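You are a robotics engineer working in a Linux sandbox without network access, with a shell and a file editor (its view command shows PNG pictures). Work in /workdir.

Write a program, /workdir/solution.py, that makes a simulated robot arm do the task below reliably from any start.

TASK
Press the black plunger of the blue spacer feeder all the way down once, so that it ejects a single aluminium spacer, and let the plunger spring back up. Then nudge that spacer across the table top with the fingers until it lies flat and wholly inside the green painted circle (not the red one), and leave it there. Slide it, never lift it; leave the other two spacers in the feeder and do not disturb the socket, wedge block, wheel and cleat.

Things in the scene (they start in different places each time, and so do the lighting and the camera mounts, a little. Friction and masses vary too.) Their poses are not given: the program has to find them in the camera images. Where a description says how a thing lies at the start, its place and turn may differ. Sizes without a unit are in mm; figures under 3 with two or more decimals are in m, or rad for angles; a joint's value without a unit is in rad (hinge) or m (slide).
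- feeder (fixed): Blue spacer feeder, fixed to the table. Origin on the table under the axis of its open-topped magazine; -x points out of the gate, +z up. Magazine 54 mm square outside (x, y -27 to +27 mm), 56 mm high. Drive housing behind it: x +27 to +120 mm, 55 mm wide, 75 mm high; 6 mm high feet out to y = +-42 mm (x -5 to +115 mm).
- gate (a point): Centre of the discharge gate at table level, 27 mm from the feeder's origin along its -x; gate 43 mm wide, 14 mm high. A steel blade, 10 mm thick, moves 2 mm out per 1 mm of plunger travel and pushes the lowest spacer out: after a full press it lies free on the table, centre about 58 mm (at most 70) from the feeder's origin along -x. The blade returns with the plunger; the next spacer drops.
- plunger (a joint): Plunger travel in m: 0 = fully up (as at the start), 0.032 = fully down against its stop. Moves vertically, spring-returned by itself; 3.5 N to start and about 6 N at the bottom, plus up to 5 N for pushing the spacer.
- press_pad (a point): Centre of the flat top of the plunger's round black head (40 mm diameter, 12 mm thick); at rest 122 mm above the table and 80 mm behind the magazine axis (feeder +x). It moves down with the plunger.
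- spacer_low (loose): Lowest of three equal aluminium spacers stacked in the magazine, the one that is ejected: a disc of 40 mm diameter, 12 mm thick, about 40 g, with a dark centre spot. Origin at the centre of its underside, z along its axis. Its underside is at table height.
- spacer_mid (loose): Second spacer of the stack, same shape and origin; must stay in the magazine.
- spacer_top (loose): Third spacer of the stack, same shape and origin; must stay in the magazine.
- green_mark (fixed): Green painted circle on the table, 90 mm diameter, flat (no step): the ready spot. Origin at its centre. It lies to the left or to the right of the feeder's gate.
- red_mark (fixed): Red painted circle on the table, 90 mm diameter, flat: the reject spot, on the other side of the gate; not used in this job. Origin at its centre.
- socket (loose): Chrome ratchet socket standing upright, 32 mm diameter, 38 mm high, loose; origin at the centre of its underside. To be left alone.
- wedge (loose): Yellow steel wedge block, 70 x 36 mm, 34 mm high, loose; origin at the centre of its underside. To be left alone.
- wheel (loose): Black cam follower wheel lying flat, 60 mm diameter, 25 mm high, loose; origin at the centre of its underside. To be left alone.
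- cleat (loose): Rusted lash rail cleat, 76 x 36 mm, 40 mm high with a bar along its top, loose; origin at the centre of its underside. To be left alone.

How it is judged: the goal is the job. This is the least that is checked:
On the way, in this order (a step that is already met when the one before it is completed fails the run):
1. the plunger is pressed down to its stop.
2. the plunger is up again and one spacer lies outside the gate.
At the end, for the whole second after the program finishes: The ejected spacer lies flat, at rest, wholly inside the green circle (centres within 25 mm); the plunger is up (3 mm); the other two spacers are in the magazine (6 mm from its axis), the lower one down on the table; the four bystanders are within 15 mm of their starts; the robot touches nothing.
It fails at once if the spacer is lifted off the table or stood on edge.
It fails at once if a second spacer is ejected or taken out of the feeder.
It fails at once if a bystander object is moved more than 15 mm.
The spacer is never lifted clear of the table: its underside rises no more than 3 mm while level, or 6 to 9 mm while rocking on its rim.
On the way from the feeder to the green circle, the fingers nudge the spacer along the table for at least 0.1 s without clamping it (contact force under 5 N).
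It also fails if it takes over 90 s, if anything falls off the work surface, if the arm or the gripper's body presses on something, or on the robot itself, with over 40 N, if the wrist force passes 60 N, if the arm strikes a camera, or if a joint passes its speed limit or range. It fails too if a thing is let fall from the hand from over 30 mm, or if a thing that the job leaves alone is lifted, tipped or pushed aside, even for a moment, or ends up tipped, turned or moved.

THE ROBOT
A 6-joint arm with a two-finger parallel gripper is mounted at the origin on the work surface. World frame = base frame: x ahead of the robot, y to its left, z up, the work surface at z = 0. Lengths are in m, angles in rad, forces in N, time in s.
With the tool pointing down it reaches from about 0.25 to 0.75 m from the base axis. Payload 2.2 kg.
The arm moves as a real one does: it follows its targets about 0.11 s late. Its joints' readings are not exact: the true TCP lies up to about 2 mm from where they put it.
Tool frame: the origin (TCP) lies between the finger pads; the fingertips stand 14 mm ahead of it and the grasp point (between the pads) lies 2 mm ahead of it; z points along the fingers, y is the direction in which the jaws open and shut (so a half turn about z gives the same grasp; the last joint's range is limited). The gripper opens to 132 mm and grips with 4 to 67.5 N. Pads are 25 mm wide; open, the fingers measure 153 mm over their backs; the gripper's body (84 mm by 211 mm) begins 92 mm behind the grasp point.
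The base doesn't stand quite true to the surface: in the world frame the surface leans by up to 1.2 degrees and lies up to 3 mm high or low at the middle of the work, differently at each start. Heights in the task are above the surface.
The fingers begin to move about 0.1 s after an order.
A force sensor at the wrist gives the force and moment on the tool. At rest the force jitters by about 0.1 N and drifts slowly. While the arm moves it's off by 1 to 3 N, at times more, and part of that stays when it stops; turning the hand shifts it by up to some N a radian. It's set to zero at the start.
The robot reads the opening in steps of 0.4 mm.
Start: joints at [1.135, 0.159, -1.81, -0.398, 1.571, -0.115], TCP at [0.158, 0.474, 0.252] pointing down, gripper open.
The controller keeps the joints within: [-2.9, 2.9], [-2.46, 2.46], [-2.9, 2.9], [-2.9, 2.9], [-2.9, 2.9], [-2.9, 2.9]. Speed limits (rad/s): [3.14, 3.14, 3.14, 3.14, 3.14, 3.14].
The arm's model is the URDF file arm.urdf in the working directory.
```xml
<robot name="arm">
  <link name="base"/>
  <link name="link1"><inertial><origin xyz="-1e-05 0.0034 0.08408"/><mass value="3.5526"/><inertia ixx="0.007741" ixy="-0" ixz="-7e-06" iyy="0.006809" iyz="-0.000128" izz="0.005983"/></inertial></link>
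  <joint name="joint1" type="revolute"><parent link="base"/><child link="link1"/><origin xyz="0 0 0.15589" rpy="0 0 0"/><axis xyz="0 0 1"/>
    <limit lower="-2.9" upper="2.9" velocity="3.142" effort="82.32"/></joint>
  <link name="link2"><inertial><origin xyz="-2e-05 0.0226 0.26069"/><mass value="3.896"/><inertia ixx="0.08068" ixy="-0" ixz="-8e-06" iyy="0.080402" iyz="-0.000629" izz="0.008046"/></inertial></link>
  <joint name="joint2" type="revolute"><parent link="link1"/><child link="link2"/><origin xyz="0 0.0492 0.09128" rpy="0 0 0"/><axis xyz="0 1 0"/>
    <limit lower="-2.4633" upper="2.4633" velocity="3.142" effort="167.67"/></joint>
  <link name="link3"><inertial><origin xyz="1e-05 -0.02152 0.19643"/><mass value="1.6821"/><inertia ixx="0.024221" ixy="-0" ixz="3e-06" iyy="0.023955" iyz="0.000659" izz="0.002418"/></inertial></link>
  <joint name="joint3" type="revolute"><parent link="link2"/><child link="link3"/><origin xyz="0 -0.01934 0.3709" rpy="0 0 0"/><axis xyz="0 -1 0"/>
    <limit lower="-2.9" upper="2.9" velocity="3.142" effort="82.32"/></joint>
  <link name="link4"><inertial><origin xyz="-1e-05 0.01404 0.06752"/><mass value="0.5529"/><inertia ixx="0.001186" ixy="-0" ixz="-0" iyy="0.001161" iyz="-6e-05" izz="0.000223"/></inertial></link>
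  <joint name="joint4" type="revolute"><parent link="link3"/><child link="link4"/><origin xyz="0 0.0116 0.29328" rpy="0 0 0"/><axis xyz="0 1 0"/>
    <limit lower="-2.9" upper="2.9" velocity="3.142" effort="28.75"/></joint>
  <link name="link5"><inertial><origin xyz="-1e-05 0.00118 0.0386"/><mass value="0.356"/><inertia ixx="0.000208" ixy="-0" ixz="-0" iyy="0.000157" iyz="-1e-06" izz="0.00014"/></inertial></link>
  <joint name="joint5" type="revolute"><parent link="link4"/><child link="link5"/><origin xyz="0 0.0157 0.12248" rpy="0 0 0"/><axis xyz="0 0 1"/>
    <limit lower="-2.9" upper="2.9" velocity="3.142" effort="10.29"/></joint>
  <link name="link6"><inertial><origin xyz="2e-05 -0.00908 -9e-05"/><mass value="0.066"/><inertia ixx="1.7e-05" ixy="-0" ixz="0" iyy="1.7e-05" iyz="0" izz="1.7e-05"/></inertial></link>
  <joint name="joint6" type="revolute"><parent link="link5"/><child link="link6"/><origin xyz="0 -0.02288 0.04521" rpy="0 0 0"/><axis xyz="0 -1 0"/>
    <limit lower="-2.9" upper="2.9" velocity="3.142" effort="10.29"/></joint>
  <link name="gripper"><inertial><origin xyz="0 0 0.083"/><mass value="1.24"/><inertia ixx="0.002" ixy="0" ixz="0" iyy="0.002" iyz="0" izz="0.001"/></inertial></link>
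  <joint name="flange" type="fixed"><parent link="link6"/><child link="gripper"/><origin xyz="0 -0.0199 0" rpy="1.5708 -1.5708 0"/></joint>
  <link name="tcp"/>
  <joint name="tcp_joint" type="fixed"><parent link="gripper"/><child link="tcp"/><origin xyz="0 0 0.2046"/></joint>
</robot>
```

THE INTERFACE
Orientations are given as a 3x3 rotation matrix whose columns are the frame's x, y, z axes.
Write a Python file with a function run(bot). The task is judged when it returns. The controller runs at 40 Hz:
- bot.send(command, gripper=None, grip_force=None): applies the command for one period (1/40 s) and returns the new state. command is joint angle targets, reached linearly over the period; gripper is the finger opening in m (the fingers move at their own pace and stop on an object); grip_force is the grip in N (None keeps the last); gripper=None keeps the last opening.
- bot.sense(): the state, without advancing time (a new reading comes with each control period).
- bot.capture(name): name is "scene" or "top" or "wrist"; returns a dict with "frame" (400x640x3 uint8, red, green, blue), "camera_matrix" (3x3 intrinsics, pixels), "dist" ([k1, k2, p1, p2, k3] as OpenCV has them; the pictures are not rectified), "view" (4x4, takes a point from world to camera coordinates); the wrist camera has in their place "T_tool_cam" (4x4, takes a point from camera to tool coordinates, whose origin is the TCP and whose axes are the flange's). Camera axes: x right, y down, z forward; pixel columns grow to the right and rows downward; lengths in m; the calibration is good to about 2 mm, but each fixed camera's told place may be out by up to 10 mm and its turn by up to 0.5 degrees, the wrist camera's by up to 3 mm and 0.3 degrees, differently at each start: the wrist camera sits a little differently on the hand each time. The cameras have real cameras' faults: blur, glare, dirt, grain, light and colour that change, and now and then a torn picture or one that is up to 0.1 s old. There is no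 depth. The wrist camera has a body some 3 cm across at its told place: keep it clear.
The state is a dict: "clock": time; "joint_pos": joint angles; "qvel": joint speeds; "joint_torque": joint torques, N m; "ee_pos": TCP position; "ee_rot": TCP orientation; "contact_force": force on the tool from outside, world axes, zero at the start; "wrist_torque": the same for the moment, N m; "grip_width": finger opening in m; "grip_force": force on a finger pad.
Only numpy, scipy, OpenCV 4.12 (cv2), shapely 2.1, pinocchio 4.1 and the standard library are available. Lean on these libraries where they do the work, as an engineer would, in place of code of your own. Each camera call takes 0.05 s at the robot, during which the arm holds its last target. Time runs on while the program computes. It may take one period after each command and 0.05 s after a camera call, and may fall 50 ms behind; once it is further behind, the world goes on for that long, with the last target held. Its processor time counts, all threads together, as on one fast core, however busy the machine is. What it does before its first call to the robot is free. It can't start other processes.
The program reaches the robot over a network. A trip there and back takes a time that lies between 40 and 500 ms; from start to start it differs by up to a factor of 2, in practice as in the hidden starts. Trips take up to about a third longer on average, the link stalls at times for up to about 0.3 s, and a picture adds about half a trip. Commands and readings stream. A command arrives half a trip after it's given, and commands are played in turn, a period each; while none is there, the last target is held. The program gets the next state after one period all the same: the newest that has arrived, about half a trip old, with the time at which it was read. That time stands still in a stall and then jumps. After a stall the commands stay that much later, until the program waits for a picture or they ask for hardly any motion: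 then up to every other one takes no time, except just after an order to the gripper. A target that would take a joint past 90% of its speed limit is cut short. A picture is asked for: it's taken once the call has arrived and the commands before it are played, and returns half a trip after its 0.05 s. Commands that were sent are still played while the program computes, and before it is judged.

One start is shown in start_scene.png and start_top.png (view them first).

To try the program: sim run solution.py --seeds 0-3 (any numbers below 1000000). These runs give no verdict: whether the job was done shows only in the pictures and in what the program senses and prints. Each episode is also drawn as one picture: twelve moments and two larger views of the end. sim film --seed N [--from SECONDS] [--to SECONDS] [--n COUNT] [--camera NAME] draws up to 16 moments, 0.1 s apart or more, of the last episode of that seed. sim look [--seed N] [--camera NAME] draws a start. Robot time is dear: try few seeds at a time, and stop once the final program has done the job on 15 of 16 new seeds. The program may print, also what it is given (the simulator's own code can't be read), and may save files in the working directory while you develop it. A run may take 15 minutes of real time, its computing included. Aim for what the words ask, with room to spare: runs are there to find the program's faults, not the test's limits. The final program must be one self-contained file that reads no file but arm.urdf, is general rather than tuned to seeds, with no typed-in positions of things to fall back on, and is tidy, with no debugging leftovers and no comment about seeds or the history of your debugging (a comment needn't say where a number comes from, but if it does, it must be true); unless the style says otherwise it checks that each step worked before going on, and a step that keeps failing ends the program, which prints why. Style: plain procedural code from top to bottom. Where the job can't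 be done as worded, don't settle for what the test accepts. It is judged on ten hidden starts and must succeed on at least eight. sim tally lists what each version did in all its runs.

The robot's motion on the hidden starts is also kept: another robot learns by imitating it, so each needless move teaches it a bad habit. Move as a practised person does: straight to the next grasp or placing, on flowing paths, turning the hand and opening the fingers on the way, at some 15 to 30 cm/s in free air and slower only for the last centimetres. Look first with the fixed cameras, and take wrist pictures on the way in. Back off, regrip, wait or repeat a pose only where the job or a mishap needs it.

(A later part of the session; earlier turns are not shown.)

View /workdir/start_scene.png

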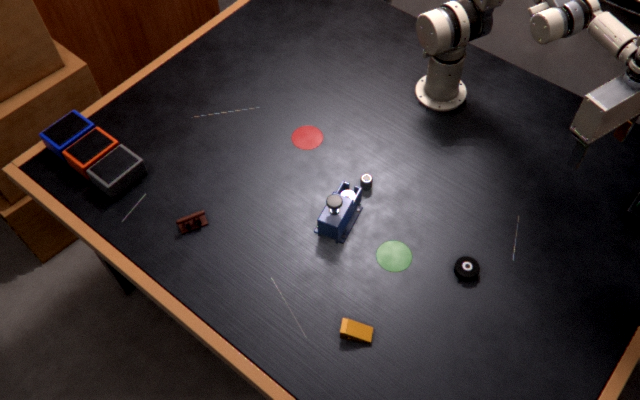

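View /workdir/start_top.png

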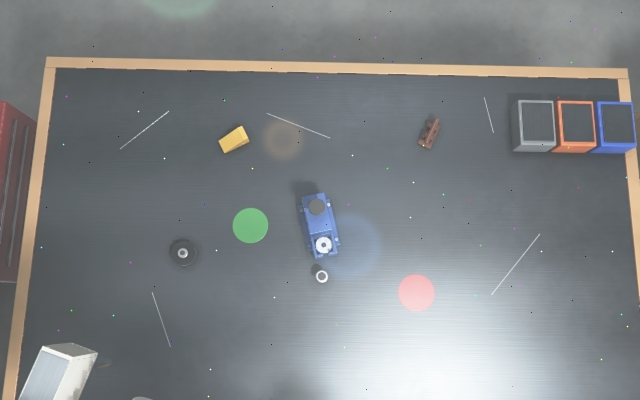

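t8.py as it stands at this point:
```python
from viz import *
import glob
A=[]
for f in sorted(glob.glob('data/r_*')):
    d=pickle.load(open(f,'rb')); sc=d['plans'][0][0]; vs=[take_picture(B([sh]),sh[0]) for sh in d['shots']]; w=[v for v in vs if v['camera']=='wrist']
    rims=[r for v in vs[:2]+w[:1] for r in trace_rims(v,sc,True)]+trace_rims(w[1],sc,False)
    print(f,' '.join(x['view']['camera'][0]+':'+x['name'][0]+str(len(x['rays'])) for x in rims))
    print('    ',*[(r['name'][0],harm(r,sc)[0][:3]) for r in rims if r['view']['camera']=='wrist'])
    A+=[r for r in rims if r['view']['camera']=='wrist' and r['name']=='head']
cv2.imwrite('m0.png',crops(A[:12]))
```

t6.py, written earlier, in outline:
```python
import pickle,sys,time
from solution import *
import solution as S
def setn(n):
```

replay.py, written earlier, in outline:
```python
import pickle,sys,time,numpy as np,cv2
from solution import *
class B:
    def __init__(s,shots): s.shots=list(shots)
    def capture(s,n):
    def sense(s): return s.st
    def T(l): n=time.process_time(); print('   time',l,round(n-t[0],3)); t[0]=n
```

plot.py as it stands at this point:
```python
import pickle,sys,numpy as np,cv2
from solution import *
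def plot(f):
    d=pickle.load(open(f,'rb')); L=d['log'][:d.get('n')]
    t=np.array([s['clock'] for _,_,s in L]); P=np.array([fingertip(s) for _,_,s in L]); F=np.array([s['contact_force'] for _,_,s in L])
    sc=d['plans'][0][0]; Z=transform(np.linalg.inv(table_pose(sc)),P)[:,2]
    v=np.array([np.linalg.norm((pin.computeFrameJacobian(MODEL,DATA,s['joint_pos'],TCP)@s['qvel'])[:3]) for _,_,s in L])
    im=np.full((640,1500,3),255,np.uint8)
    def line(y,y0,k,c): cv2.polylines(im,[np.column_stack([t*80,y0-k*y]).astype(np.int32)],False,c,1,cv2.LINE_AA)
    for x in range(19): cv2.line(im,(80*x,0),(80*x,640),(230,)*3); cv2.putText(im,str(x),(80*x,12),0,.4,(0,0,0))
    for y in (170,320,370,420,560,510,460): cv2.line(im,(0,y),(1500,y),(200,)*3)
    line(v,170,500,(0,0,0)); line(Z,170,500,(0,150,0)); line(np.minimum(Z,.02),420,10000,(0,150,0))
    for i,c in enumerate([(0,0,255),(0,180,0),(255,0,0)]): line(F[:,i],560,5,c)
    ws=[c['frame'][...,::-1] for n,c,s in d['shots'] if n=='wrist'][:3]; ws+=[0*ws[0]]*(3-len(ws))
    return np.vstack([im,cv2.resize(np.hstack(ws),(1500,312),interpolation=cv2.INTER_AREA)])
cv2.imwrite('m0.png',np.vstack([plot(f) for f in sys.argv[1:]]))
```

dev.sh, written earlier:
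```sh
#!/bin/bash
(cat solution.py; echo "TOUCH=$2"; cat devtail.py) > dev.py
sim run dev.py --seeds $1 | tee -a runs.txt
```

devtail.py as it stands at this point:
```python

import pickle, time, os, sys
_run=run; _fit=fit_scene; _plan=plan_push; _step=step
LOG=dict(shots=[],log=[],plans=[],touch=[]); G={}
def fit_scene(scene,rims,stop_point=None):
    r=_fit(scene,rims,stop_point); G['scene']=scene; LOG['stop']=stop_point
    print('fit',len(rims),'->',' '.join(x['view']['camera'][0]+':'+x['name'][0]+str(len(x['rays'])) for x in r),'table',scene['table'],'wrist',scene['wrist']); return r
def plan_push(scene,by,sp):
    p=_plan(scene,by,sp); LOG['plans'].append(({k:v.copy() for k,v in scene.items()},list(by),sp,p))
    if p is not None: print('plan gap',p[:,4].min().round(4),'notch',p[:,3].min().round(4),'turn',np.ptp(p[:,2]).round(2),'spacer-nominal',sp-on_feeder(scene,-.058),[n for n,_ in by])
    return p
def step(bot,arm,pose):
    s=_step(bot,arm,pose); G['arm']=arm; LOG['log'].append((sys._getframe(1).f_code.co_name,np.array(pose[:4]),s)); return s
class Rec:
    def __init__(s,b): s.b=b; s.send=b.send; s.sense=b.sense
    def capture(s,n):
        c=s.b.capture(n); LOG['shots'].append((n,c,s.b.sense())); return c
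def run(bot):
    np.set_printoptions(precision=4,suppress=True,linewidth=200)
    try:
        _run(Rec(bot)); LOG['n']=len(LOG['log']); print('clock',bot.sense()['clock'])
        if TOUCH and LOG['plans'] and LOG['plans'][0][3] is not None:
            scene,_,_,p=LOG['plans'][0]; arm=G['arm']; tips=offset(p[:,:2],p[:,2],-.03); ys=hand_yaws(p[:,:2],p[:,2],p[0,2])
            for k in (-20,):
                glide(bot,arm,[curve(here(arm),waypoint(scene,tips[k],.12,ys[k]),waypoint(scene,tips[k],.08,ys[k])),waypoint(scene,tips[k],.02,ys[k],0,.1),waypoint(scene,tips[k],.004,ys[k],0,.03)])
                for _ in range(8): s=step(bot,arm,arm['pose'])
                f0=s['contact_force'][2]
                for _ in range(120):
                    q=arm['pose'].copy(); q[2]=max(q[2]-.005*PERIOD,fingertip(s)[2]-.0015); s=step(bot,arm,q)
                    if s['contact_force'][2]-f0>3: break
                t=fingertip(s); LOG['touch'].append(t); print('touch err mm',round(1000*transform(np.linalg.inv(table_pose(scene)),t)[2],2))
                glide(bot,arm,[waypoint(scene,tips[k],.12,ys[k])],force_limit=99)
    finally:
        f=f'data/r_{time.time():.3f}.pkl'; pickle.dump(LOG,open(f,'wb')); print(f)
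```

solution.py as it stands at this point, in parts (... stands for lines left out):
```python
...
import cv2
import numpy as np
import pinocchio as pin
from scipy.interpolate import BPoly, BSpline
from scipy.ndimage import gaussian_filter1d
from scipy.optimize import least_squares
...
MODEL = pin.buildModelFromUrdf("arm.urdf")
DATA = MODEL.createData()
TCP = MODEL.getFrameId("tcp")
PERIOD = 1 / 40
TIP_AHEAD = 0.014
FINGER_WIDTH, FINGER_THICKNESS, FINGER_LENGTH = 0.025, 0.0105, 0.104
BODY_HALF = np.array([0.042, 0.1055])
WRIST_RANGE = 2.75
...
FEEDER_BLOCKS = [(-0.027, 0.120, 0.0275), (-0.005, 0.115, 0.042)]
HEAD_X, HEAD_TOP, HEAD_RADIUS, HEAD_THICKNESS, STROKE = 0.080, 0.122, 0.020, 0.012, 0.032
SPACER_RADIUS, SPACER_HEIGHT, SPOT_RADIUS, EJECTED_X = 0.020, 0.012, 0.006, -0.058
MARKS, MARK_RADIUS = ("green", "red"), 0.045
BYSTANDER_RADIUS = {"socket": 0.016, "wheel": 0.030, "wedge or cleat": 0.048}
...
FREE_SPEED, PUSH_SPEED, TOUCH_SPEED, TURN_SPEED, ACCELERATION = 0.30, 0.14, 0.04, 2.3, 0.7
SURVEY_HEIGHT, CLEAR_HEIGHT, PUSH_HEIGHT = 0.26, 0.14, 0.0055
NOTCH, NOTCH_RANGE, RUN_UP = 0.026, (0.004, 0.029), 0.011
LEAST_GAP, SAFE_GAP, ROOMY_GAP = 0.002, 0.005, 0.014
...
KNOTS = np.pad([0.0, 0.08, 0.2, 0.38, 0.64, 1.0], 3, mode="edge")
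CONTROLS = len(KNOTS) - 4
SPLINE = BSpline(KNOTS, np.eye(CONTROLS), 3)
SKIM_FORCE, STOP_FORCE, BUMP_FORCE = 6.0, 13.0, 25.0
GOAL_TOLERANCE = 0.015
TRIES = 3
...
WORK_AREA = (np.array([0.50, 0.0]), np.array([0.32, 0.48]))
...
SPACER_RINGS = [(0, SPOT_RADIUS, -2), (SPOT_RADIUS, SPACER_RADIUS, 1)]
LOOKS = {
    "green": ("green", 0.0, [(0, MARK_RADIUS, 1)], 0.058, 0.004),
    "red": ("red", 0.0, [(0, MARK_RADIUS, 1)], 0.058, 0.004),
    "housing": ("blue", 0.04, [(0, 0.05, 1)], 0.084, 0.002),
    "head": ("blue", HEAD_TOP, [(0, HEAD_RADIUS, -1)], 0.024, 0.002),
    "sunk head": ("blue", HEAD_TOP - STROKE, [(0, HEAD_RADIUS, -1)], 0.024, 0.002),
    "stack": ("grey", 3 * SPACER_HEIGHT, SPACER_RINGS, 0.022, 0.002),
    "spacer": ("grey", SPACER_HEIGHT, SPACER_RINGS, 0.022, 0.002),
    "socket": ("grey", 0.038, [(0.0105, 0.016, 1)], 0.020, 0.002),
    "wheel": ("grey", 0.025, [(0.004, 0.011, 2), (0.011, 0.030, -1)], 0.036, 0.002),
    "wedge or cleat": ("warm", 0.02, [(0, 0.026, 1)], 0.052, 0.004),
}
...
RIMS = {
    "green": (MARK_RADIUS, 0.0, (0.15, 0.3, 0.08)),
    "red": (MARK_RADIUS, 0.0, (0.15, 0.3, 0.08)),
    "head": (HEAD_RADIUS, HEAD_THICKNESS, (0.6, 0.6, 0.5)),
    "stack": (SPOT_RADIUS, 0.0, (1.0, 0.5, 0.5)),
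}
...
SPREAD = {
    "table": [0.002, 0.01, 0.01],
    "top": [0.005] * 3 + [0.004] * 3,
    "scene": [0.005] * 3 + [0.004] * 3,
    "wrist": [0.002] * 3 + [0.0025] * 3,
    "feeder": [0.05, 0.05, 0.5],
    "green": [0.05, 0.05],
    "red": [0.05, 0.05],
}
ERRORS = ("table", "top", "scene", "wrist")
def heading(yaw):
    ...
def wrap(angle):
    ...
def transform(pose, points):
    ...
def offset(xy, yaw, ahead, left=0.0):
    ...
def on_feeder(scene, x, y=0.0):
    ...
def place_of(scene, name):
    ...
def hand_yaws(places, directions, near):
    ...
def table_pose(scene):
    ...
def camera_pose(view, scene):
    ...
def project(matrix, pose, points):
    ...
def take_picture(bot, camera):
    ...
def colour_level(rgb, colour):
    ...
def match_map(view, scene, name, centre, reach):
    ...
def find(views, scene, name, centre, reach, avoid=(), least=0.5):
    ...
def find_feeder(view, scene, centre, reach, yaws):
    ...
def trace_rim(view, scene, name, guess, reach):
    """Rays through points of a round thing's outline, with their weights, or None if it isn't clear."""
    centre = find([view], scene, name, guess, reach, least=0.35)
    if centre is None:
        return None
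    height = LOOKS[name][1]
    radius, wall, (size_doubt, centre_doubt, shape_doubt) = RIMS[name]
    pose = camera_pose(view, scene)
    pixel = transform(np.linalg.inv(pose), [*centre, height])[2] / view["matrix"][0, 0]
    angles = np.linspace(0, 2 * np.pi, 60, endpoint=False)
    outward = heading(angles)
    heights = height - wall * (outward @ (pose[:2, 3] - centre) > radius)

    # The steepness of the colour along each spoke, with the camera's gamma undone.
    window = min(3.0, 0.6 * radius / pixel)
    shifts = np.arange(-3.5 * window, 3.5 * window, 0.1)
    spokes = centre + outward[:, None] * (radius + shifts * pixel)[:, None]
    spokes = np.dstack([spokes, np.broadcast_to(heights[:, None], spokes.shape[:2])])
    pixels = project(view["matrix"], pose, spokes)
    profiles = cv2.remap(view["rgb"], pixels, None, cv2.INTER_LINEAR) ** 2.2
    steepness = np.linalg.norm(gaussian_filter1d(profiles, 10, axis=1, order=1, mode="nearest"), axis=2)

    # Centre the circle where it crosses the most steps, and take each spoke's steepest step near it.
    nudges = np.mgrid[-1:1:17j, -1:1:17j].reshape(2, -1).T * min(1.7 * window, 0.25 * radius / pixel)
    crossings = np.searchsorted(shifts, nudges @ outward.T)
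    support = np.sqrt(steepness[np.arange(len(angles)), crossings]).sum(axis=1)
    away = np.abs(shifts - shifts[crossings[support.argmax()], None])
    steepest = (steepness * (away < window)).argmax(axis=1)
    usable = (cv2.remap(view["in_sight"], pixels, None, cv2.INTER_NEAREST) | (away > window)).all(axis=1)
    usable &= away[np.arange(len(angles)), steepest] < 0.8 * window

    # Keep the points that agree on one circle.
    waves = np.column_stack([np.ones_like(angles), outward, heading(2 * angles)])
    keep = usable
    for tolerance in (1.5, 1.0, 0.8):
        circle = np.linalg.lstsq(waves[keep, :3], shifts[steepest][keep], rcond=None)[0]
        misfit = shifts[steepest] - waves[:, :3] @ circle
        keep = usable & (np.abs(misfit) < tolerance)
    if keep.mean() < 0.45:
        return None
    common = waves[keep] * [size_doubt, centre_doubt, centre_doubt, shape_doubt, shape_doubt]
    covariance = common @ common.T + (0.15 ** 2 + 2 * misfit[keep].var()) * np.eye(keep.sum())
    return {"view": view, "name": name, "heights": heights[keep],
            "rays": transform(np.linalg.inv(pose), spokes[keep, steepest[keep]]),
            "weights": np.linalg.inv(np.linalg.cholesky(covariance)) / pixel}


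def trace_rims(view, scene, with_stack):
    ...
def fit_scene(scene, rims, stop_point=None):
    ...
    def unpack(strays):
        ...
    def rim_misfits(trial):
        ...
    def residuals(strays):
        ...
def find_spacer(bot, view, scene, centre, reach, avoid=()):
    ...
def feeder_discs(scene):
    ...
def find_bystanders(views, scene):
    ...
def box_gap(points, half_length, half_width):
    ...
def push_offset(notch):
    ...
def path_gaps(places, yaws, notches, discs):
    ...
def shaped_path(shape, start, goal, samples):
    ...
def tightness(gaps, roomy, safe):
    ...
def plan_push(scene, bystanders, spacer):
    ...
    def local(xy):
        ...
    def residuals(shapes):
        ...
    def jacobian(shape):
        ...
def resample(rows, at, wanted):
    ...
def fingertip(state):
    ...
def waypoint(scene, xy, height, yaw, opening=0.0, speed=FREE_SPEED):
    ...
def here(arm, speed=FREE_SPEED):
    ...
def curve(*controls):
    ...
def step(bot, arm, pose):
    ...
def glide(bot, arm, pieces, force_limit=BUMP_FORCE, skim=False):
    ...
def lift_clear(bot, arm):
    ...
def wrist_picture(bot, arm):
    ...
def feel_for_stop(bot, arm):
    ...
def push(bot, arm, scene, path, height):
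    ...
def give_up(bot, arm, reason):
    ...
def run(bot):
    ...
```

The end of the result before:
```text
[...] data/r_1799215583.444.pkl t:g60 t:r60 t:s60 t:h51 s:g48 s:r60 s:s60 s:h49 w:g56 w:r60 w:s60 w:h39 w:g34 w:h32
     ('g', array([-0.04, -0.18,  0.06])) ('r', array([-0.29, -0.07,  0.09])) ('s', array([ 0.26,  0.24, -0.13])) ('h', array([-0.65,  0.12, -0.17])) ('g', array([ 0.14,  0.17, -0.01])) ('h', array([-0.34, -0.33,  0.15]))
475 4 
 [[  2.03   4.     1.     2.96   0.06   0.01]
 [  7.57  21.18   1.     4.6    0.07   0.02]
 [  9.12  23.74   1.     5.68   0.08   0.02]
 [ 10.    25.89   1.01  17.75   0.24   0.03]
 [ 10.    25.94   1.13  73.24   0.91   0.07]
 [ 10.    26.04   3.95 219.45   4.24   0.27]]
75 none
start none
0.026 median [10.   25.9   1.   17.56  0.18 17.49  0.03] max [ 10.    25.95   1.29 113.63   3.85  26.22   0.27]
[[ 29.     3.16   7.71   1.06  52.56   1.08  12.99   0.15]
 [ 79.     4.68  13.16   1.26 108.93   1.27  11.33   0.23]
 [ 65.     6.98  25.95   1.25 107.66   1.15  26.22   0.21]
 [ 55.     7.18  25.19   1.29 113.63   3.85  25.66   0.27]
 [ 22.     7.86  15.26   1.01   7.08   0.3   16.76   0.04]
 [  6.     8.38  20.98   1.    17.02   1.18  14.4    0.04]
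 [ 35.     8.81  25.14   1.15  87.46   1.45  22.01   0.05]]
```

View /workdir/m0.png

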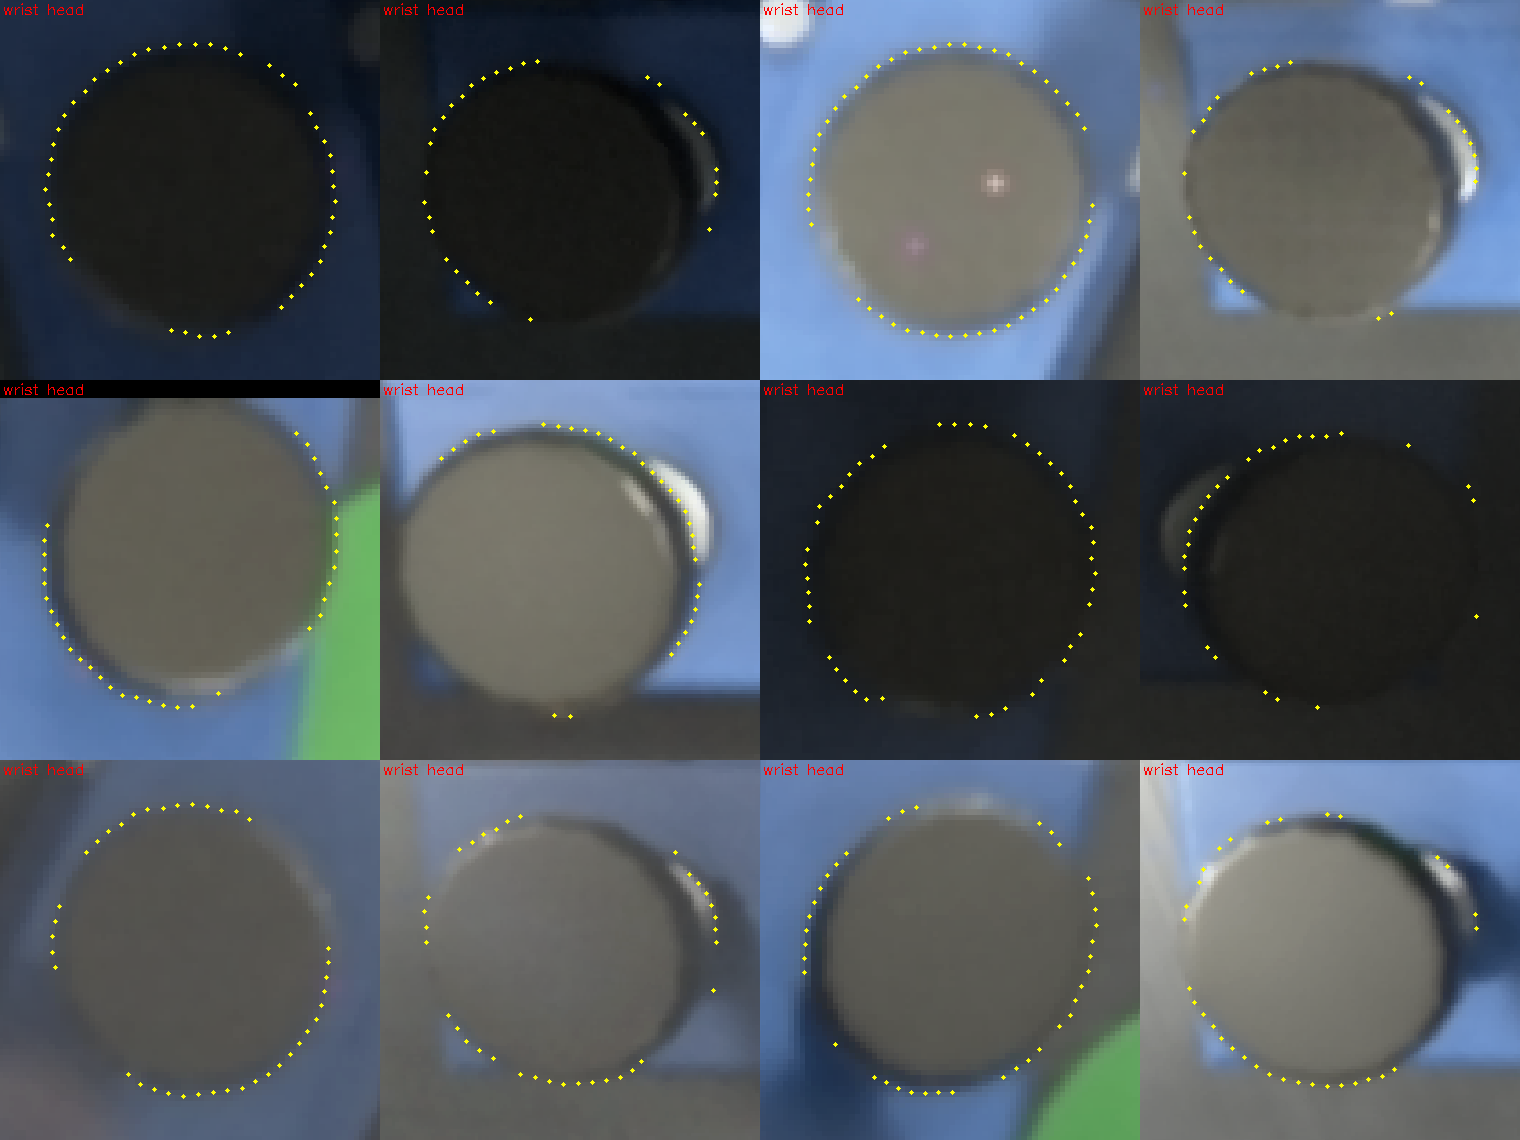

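```bash
cd /workdir; python3 - <<'E'
s=open('solution.py').read()
def rep(a,b):
    global s
    assert s.count(a)==1,a
    s=s.replace(a,b)
rep('''    heights = height - wall * (outward @ (pose[:2, 3] - centre) > radius)
''','''
    # A side wall has rounded edges: the outline runs low on the near side and high on the far side.
    heights = height - wall * np.where(outward @ (pose[:2, 3] - centre) > radius, 0.75, 0.25)
''')
open('solution.py','w').write(s)
t=open('devtail.py').read()
t=t.replace("        if TOUCH and","""        if LOG['plans']:
            scene,by,_,_=LOG['plans'][0]; arm=G['arm']
            for _ in range(4): _step(bot,arm,arm['pose'])
            class One:
                def __init__(s,c): s.capture=lambda n:c
            o=[]
            for n in ('top','scene'):
                a=take_picture(One([c for m,c,_ in LOG['shots'] if m==n][0]),n); c=bot.capture(n); LOG['end_'+n]=c; b=take_picture(One(c),n)
                for name,xy in by:
                    u,v=(find([w],scene,name,xy,.02,least=.5) for w in (a,b)); o.append('-' if u is None or v is None else '%.1f'%(1000*np.linalg.norm(u-v)))
            print('moved mm (top x4, scene x4)',*o)
        if TOUCH and""")
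open('devtail.py','w').write(t)
E
python3 t8.py;  for s in 55 65 29 31; do ./dev.sh $s 0; done
```

```text
data/r_1799214757.681.pkl t:g60 t:r60 t:s60 t:h47 s:g60 s:r60 s:s60 s:h41 w:g52 w:r50 w:s60 w:h47 w:h34
     ('g', array([-0.07, -0.01,  0.  ])) ('r', array([ 0.46,  0.02, -0.1 ])) ('s', array([ 0.22, -0.39, -0.03])) ('h', array([-0.22,  0.07,  0.18])) ('h', array([-0.34,  1.21,  0.83]))
data/r_1799214759.782.pkl t:g60 t:r47 t:s60 t:h53 s:g60 s:r49 s:s60 s:h42 w:g60 w:s60 w:h51 w:h38
     ('g', array([-0.14,  0.05, -0.11])) ('s', array([-0.43, -0.28,  0.02])) ('h', array([ 0.02,  0.07, -0.07])) ('h', array([-0.05,  1.28,  0.2 ]))
data/r_1799215530.890.pkl t:g45 t:r60 t:s60 t:h51 s:r55 s:h49 w:g45 w:r60 w:s60 w:h34 w:h43
     ('g', array([ 0.02,  1.99, -1.43])) ('r', array([-0.16,  0.11,  0.13])) ('s', array([ 0.03, -0.14, -0.11])) ('h', array([ 0.12, -0.18, -0.41])) ('h', array([-0.42,  1.39,  0.78]))
data/r_1799215547.220.pkl t:g60 t:r60 t:s57 s:g60 s:r60 s:s60 s:h57 w:g60 w:r60 w:s60 w:h50 w:h41
     ('g', array([-0.05,  0.07,  0.23])) ('r', array([-0.17,  0.01, -0.29])) ('s', array([ 0.29, -0.11,  0.05])) ('h', array([-0.09, -0.18, -0.03])) ('h', array([-0.13,  0.4 , -0.27]))
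data/r_1799215566.859.pkl t:g60 t:r60 t:s60 t:h40 s:g60 s:r60 s:s60 s:h58 w:g46 w:r60 w:s60 w:h43 w:r50 w:h40
     ('g', array([ 0.06, -0.05,  0.02])) ('r', array([-0.18,  0.08,  0.1 ])) ('s', array([ 0.39,  0.37, -0.08])) ('h', array([-0.25, -0.41, -0.02])) ('r', array([ 0.01, -0.04,  0.  ])) ('h', array([-0.03,  1.5 , -0.5 ]))
data/r_1799215583.444.pkl t:g60 t:r60 t:s60 t:h52 s:g48 s:r60 s:s60 s:h50 w:g56 w:r60 w:s60 w:h39 w:g34 w:h48
     ('g', array([-0.04, -0.18,  0.06])) ('r', array([-0.29, -0.07,  0.09])) ('s', array([ 0.26,  0.24, -0.13])) ('h', array([-0.23,  0.16, -0.25])) ('g', array([ 0.14,  0.17, -0.01])) ('h', array([-0.01,  1.07,  0.07]))
seed 55: ran (17.42 s, 0.47 s of it while the program computed)
  peaks (forces smoothed over 0.04 s; joint_speed as a share of its limit): {'wrist_N': 20.18, 'joint_speed': 0.51}
  printed:
    fit 12 -> t:g60 t:r60 t:s60 t:h52 s:g60 s:r60 s:s60 s:h52 w:g52 w:r37 w:s60 w:h54 table [ 0.0022 -0.0018  0.0087] wrist [-0.0002  0.      0.003   0.0006 -0.0001 -0.001 ]
    fit 14 -> t:g60 t:r60 t:s60 t:h52 s:g60 s:r60 s:s60 s:h52 w:g52 w:r37 w:s60 w:h54 w:g50 w:h31 table [ 0.0021 -0.0026  0.0085] wrist [ 0.0014  0.0011  0.0023  0.0008 -0.     -0.0011]
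    plan gap 0.0082 notch 0.026 turn 1.61 spacer-nominal [-0.0006  0.0001] ['wheel', 'socket', 'wedge or cleat', 'wedge or cleat']
    Done: the spacer lies 1.4 mm from the centre of the green circle.
    clock 15.2417
    moved mm (top x4, scene x4) 0.1 0.4 1.3 0.2 0.0 - 0.2 0.3
    data/r_1799215702.215.pkl
seed 55 drawn, picture: /workdir/pics/film_9_55.png
1 run
seed 65: ran (27.16 s, 0.3 s of it while the program computed)
  peaks (forces smoothed over 0.04 s; joint_speed as a share of its limit): {'wrist_N': 23.81, 'joint_speed': 0.63}
  printed:
    fit 12 -> t:g60 t:r60 t:s60 t:h49 s:g60 s:r60 s:s60 s:h42 w:g60 w:r60 w:s60 w:h48 table [ 0.0001 -0.0024  0.0068] wrist [-0.0005 -0.0005  0.0006 -0.0005 -0.001  -0.0009]
    fit 13 -> t:g60 t:r60 t:s60 t:h49 s:g60 s:r60 s:s60 s:h42 w:g60 w:r60 w:s60 w:h48 w:h43 table [ 0.0001 -0.0034  0.006 ] wrist [ 0.0018 -0.0012  0.0004 -0.0004 -0.     -0.0009]
    plan gap 0.0089 notch 0.026 turn 0.99 spacer-nominal [-0.0011  0.0005] ['wheel', 'socket', 'wedge or cleat', 'wedge or cleat']
    plan gap 0.0826 notch 0.026 turn 0.0 spacer-nominal [0.0669 0.2033] ['wheel', 'socket', 'wedge or cleat', 'wedge or cleat']
    plan gap 0.083 notch 0.026 turn 0.0 spacer-nominal [0.0642 0.2046] ['wheel', 'socket', 'wedge or cleat', 'wedge or cleat']
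    Done: the spacer lies 7.9 mm from the centre of the green circle.
    clock 25.0917
    moved mm (top x4, scene x4) 0.1 0.1 5.8 0.6 0.0 - 0.1 33.2
    data/r_1799215728.202.pkl
seed 65 drawn, picture: /workdir/pics/film_10_65.png
1 run
seed 29: ran (16.74 s, 0.61 s of it while the program computed)
  peaks (forces smoothed over 0.04 s; joint_speed as a share of its limit): {'wrist_N': 21.1, 'joint_speed': 0.61}
  printed:
    fit 12 -> t:g60 t:r60 t:s60 t:h54 s:g60 s:r60 s:s60 s:h47 w:g56 w:r60 w:s60 w:h42 table [ 0.0003 -0.0219  0.0031] wrist [ 0.0007 -0.0012  0.0023  0.0001 -0.0005  0.0006]
    fit 13 -> t:g60 t:r60 t:s60 t:h54 s:g60 s:r60 s:s60 s:h47 w:g56 w:r60 w:s60 w:h42 w:h40 table [ 0.0026 -0.0227  0.0003] wrist [ 0.0007 -0.0022  0.0006  0.0007 -0.0005  0.0005]
    plan gap 0.001 notch 0.0073 turn 0.67 spacer-nominal [-0.0011  0.0001] ['wheel', 'socket', 'wedge or cleat', 'wedge or cleat']
    Done: the spacer lies 1.2 mm from the centre of the green circle.
    clock 14.6583
    moved mm (top x4, scene x4) 0.0 - 0.1 0.1 1.2 - 5.2 2.1
    data/r_1799215745.951.pkl
seed 29 drawn, picture: /workdir/pics/film_11_29.png
1 run
seed 31: ran (15.97 s, 0.37 s of it while the program computed)
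  peaks (forces smoothed over 0.04 s; joint_speed as a share of its limit): {'wrist_N': 16.89, 'joint_speed': 0.64}
  printed:
    fit 12 -> t:g60 t:r60 t:s60 t:h54 s:g45 s:r60 s:s53 s:h57 w:g60 w:r55 w:s60 w:h42 table [-0.0013  0.0097 -0.0151] wrist [ 0.0001 -0.0003 -0.0006 -0.0006  0.0002 -0.0013]
    fit 14 -> t:g60 t:r60 t:s60 t:h54 s:g45 s:r60 s:s53 s:h57 w:g60 w:r55 w:s60 w:h42 w:r31 w:h37 table [ 0.0005  0.0109 -0.0183] wrist [-0.0021  0.0001 -0.0009 -0.0018 -0.0014 -0.0015]
    plan gap 0.0118 notch 0.0259 turn 0.18 spacer-nominal [-0.0016  0.0001] ['wheel', 'socket', 'wedge or cleat', 'wedge or cleat']
    Done: the spacer lies 0.7 mm from the centre of the green circle.
    clock 13.8333
    moved mm (top x4, scene x4) 1.2 0.1 0.3 1.3 0.3 - 0.5 5.4
    data/r_1799215762.370.pkl
seed 31 drawn, picture: /workdir/pics/film_12_31.png
1 run
```

```bash
cd /workdir; cat > t9.py <<'E'
import pickle,sys
from t6 import *
from replay import B
d=pickle.load(open(sys.argv[1],'rb')); sc,by,sp,p=d['plans'][0]
print([n for n,_,_ in d['shots']], sc['green'], by)
for _,_,sp,p in d['plans']: print(sp,(sp-sc['green'])*1000)
ims=[c['frame'][...,::-1] for n,c,s in d['shots']]; ims+=[0*ims[0]]*(-len(ims)%3)
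cv2.imwrite('m1.png',np.vstack([np.hstack(ims[i:i+3]) for i in range(0,len(ims),3)]))
for sh in d['shots'][4:]:
    v=take_picture(B([sh]),sh[0]); print(sh[0],match_map(v,sc,'spacer',sc['green'],.045).max(),find([v],sc,'spacer',sc['green'],.045,least=0))
E
python3 t9.py data/r_1799215728.202.pkl; python3 plot.py data/r_1799215728.202.pkl data/r_1799215702.215.pkl
```

View /workdir/m1.png

View /workdir/m0.png

```text
['top', 'scene', 'wrist', 'wrist', 'wrist', 'top', 'scene', 'wrist', 'top', 'scene', 'wrist', 'top', 'scene', 'wrist'] [0.5219 0.1927] [('wheel', array([0.7178, 0.2478])), ('socket', array([0.4247, 0.0253])), ('wedge or cleat', array([ 0.7792, -0.2884])), ('wedge or cleat', array([0.4835, 0.3766]))]
[ 0.4104 -0.0427] [-111.5226 -235.3397]
[0.4784 0.1601] [-43.5238 -32.5143]
[0.4756 0.1614] [-46.2909 -31.237 ]
wrist 0.3361849 [0.5076 0.1711]
top 0.34396157 [0.5006 0.1784]
scene 0.6015882 [0.4784 0.1602]
wrist 0.37018758 [0.5038 0.1752]
top 0.32015368 [0.5262 0.1949]
scene 0.5186734 [0.4783 0.1621]
wrist 0.36906028 [0.5039 0.1753]
top 0.32198784 [0.5259 0.1964]
scene 0.51680017 [0.4783 0.1621]
wrist 0.7656145 [0.5145 0.1902]
```

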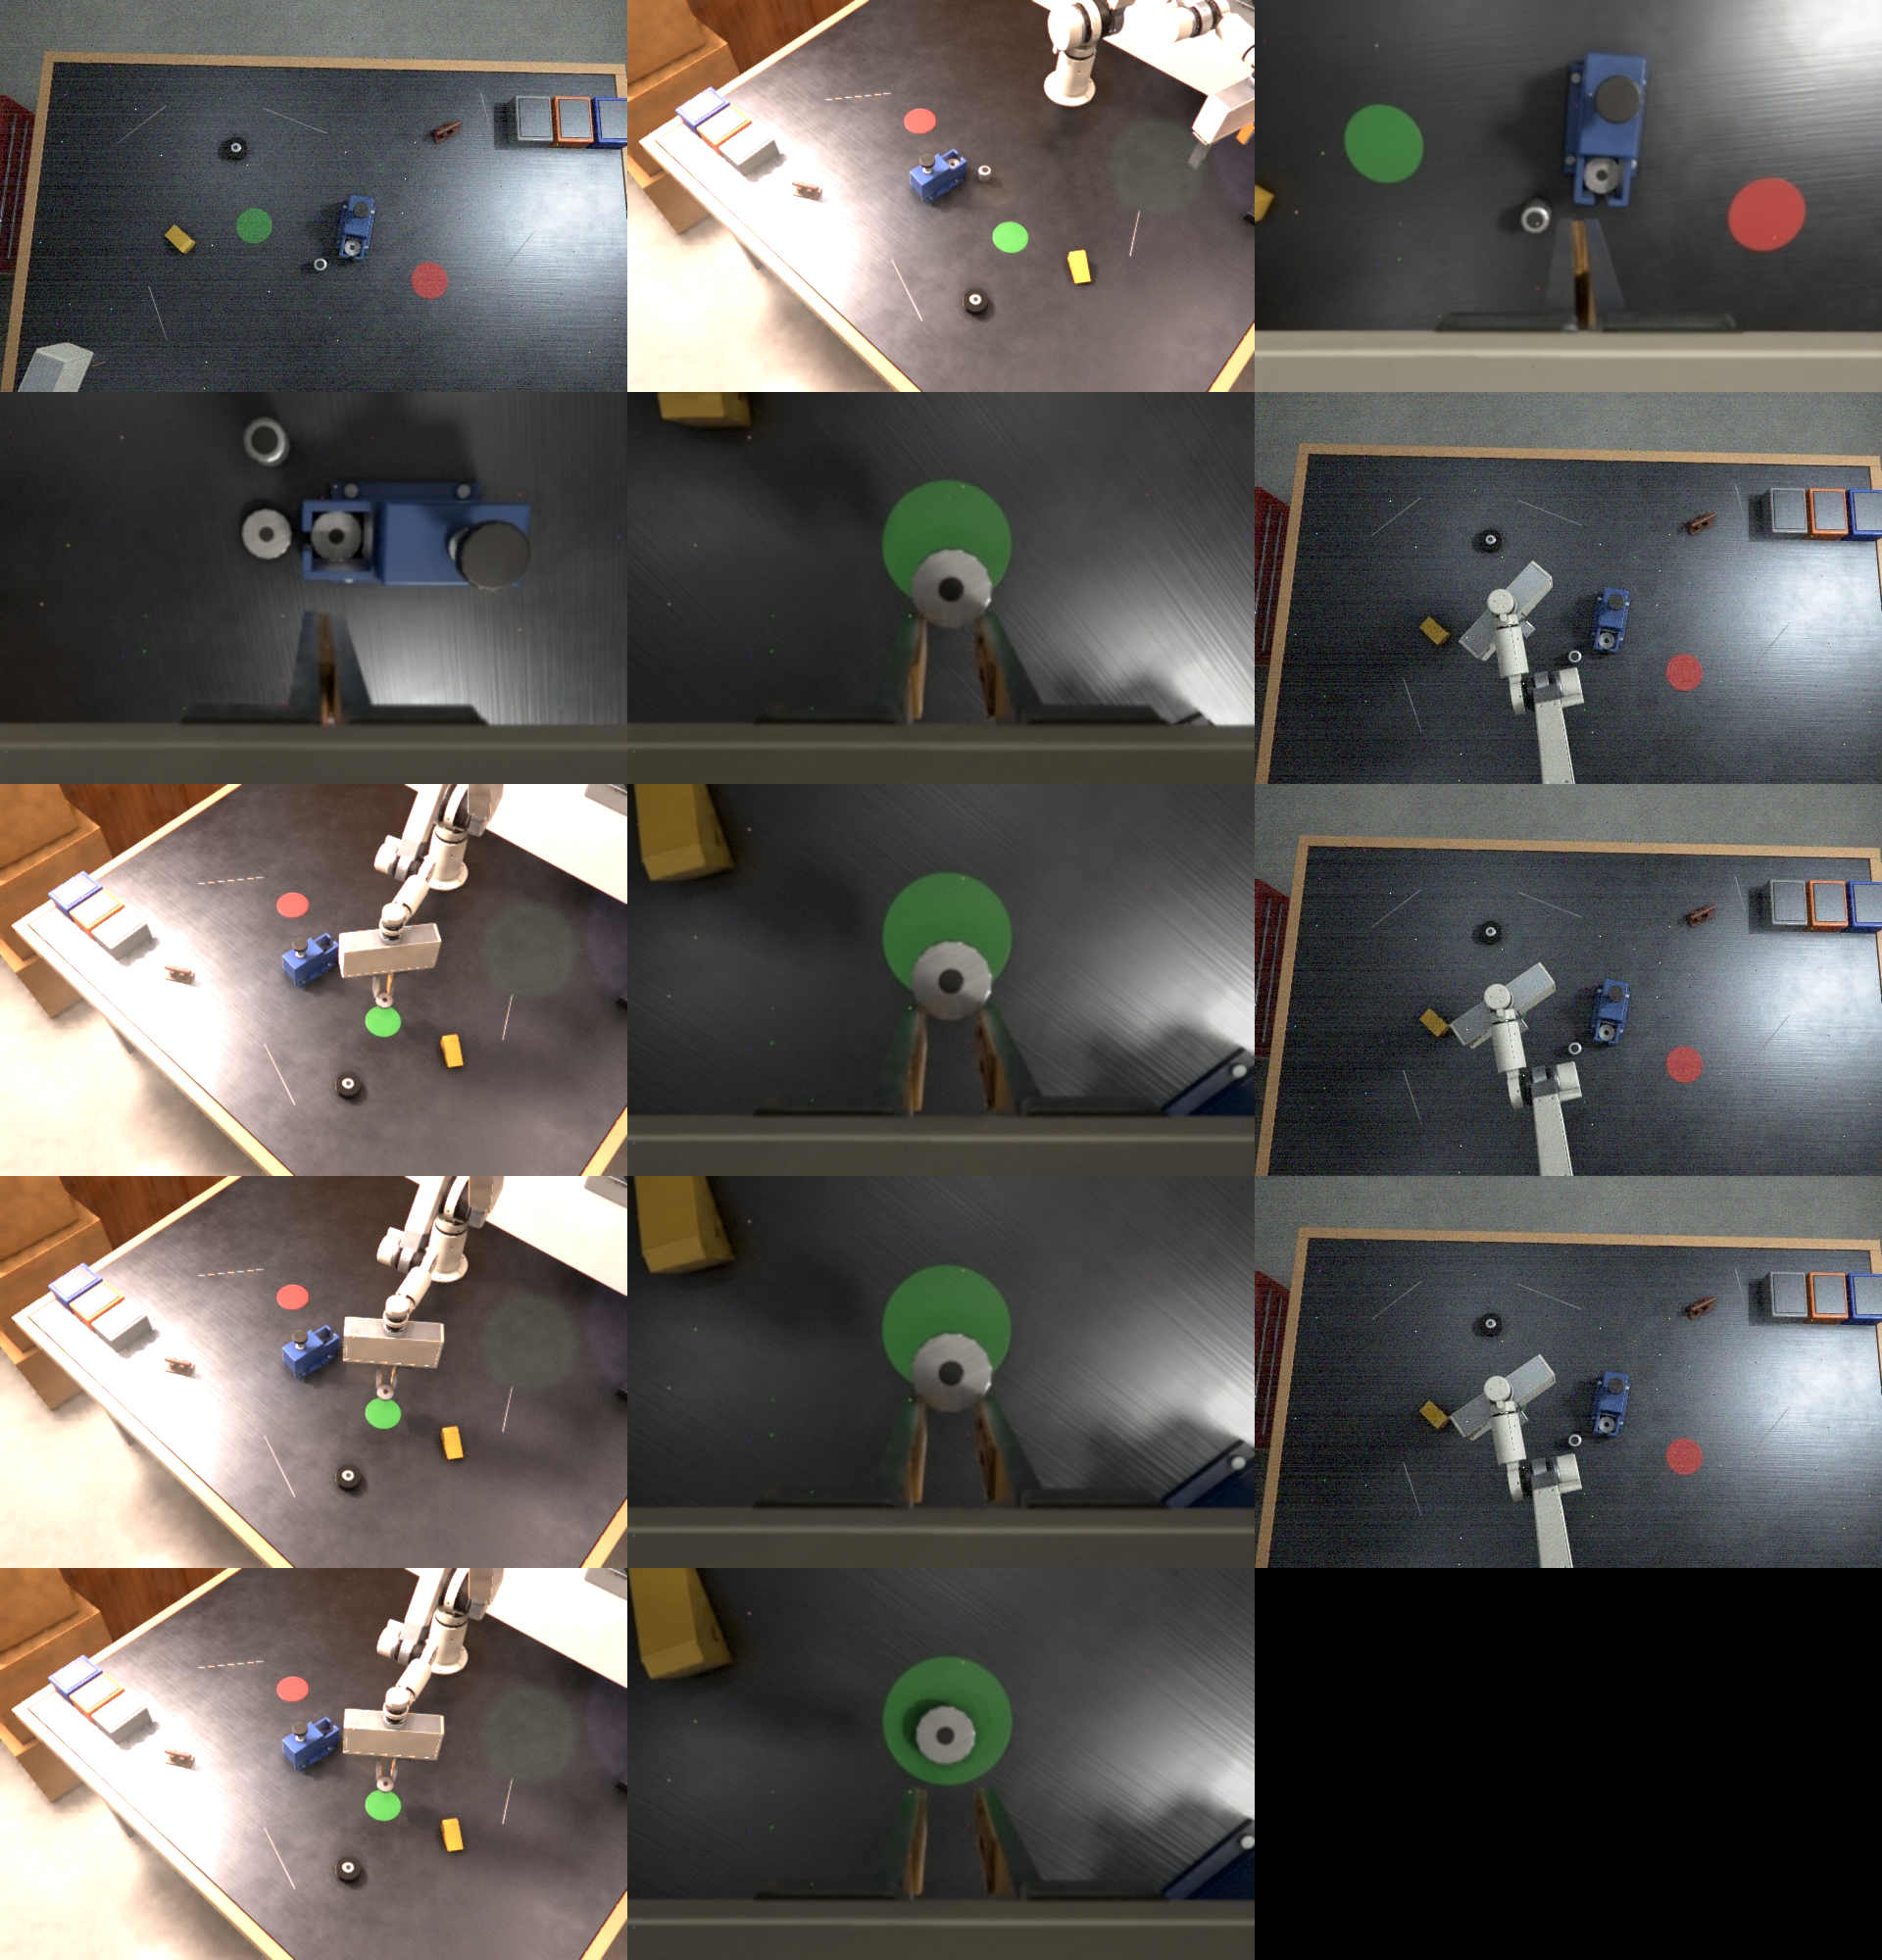

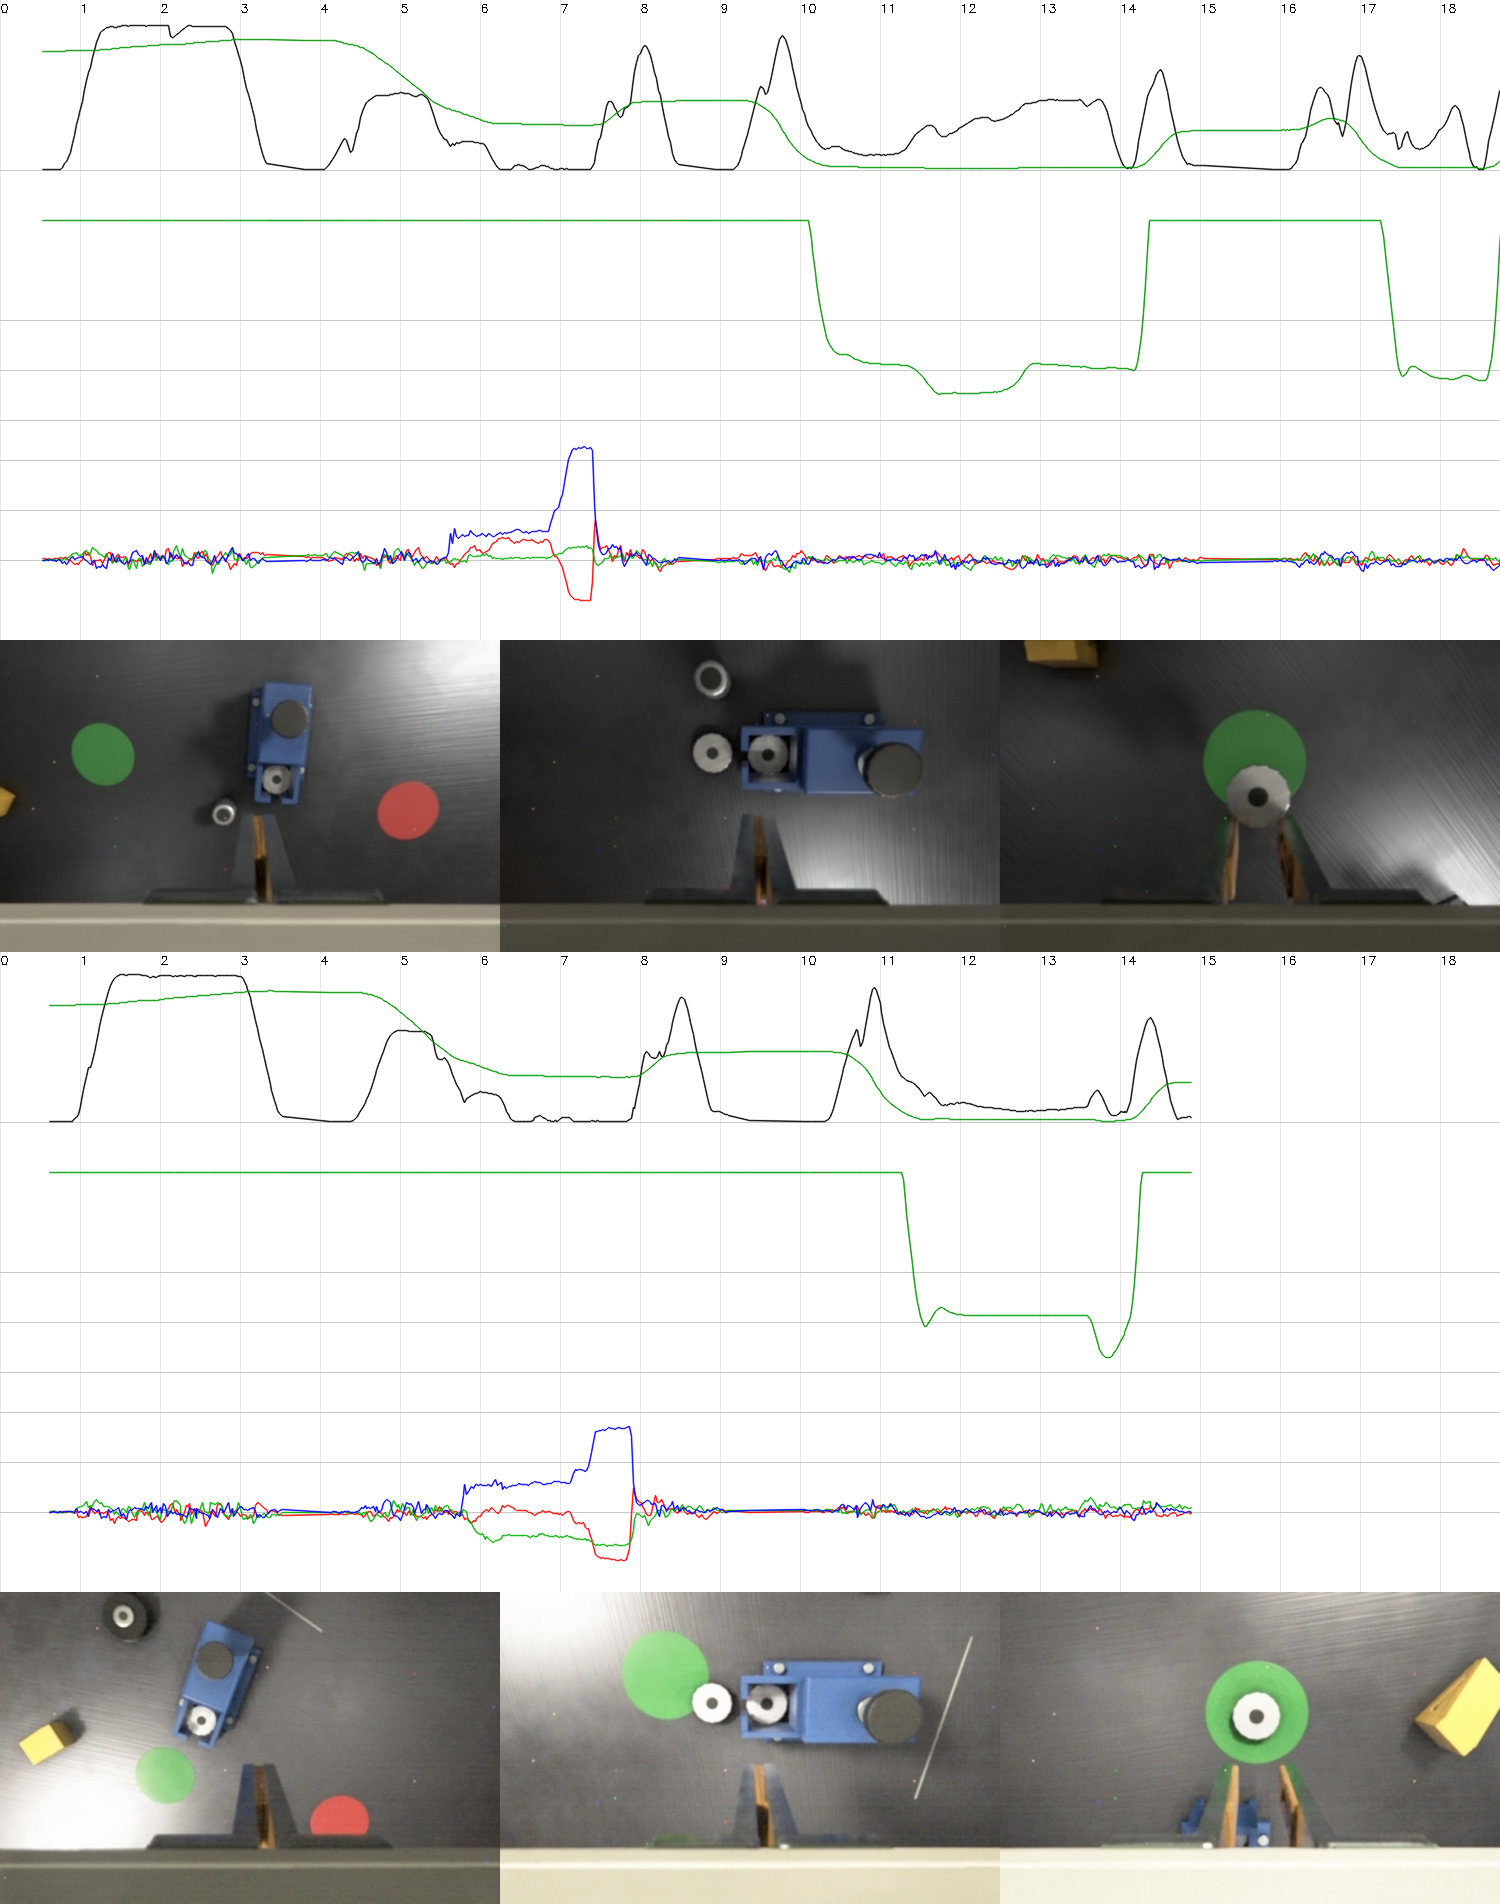

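```bash
cd /workdir; cat > t10.py <<'E'
import pickle,sys,glob,numpy as np
np.set_printoptions(precision=1,suppress=True,linewidth=170)
d=pickle.load(open('data/r_1799215728.202.pkl','rb')); print(d['plans'][0][3][::10,3]*1000)
for _,p,s in d['log'][::6]:
    if 10<s['clock']<15: print(round(s['clock'],2),round(p[4]*1000,1),round(s['grip_width']*1000,1),round(s['grip_force'],2),end=' | ')
print()
for f in sorted(glob.glob('data/r_*')):
    d=pickle.load(open(f,'rb')); n=d['plans'][0][3][:,3]*1000
    print(f,'max grip force near table',round(max(s['grip_force'] for _,p,s in d['log'][:d['n']] if s['ee_pos'][2]<.04),2),'notch',n[[0,-1]],n.max().round(1),'shrink',(np.maximum.accumulate(n)-n).max().round(2))
E
python3 t10.py
```

```text
[26.8 28.9 28.8 28.4 27.9 27.4 27.  26.6 26.3 26.1 26.1 26.  26.  26.  26.1 26.1 26.  26.  26.  26. ]
Traceback (most recent call last):
  File "/workdir/t10.py", line 5, in <module>
    if 10<s['clock']<15: print(round(s['clock'],2),round(p[4]*1000,1),round(s['grip_width']*1000,1),round(s['grip_force'],2),end=' | ')
                                                         ~^^^
IndexError: index 4 is out of bounds for axis 0 with size 4
```

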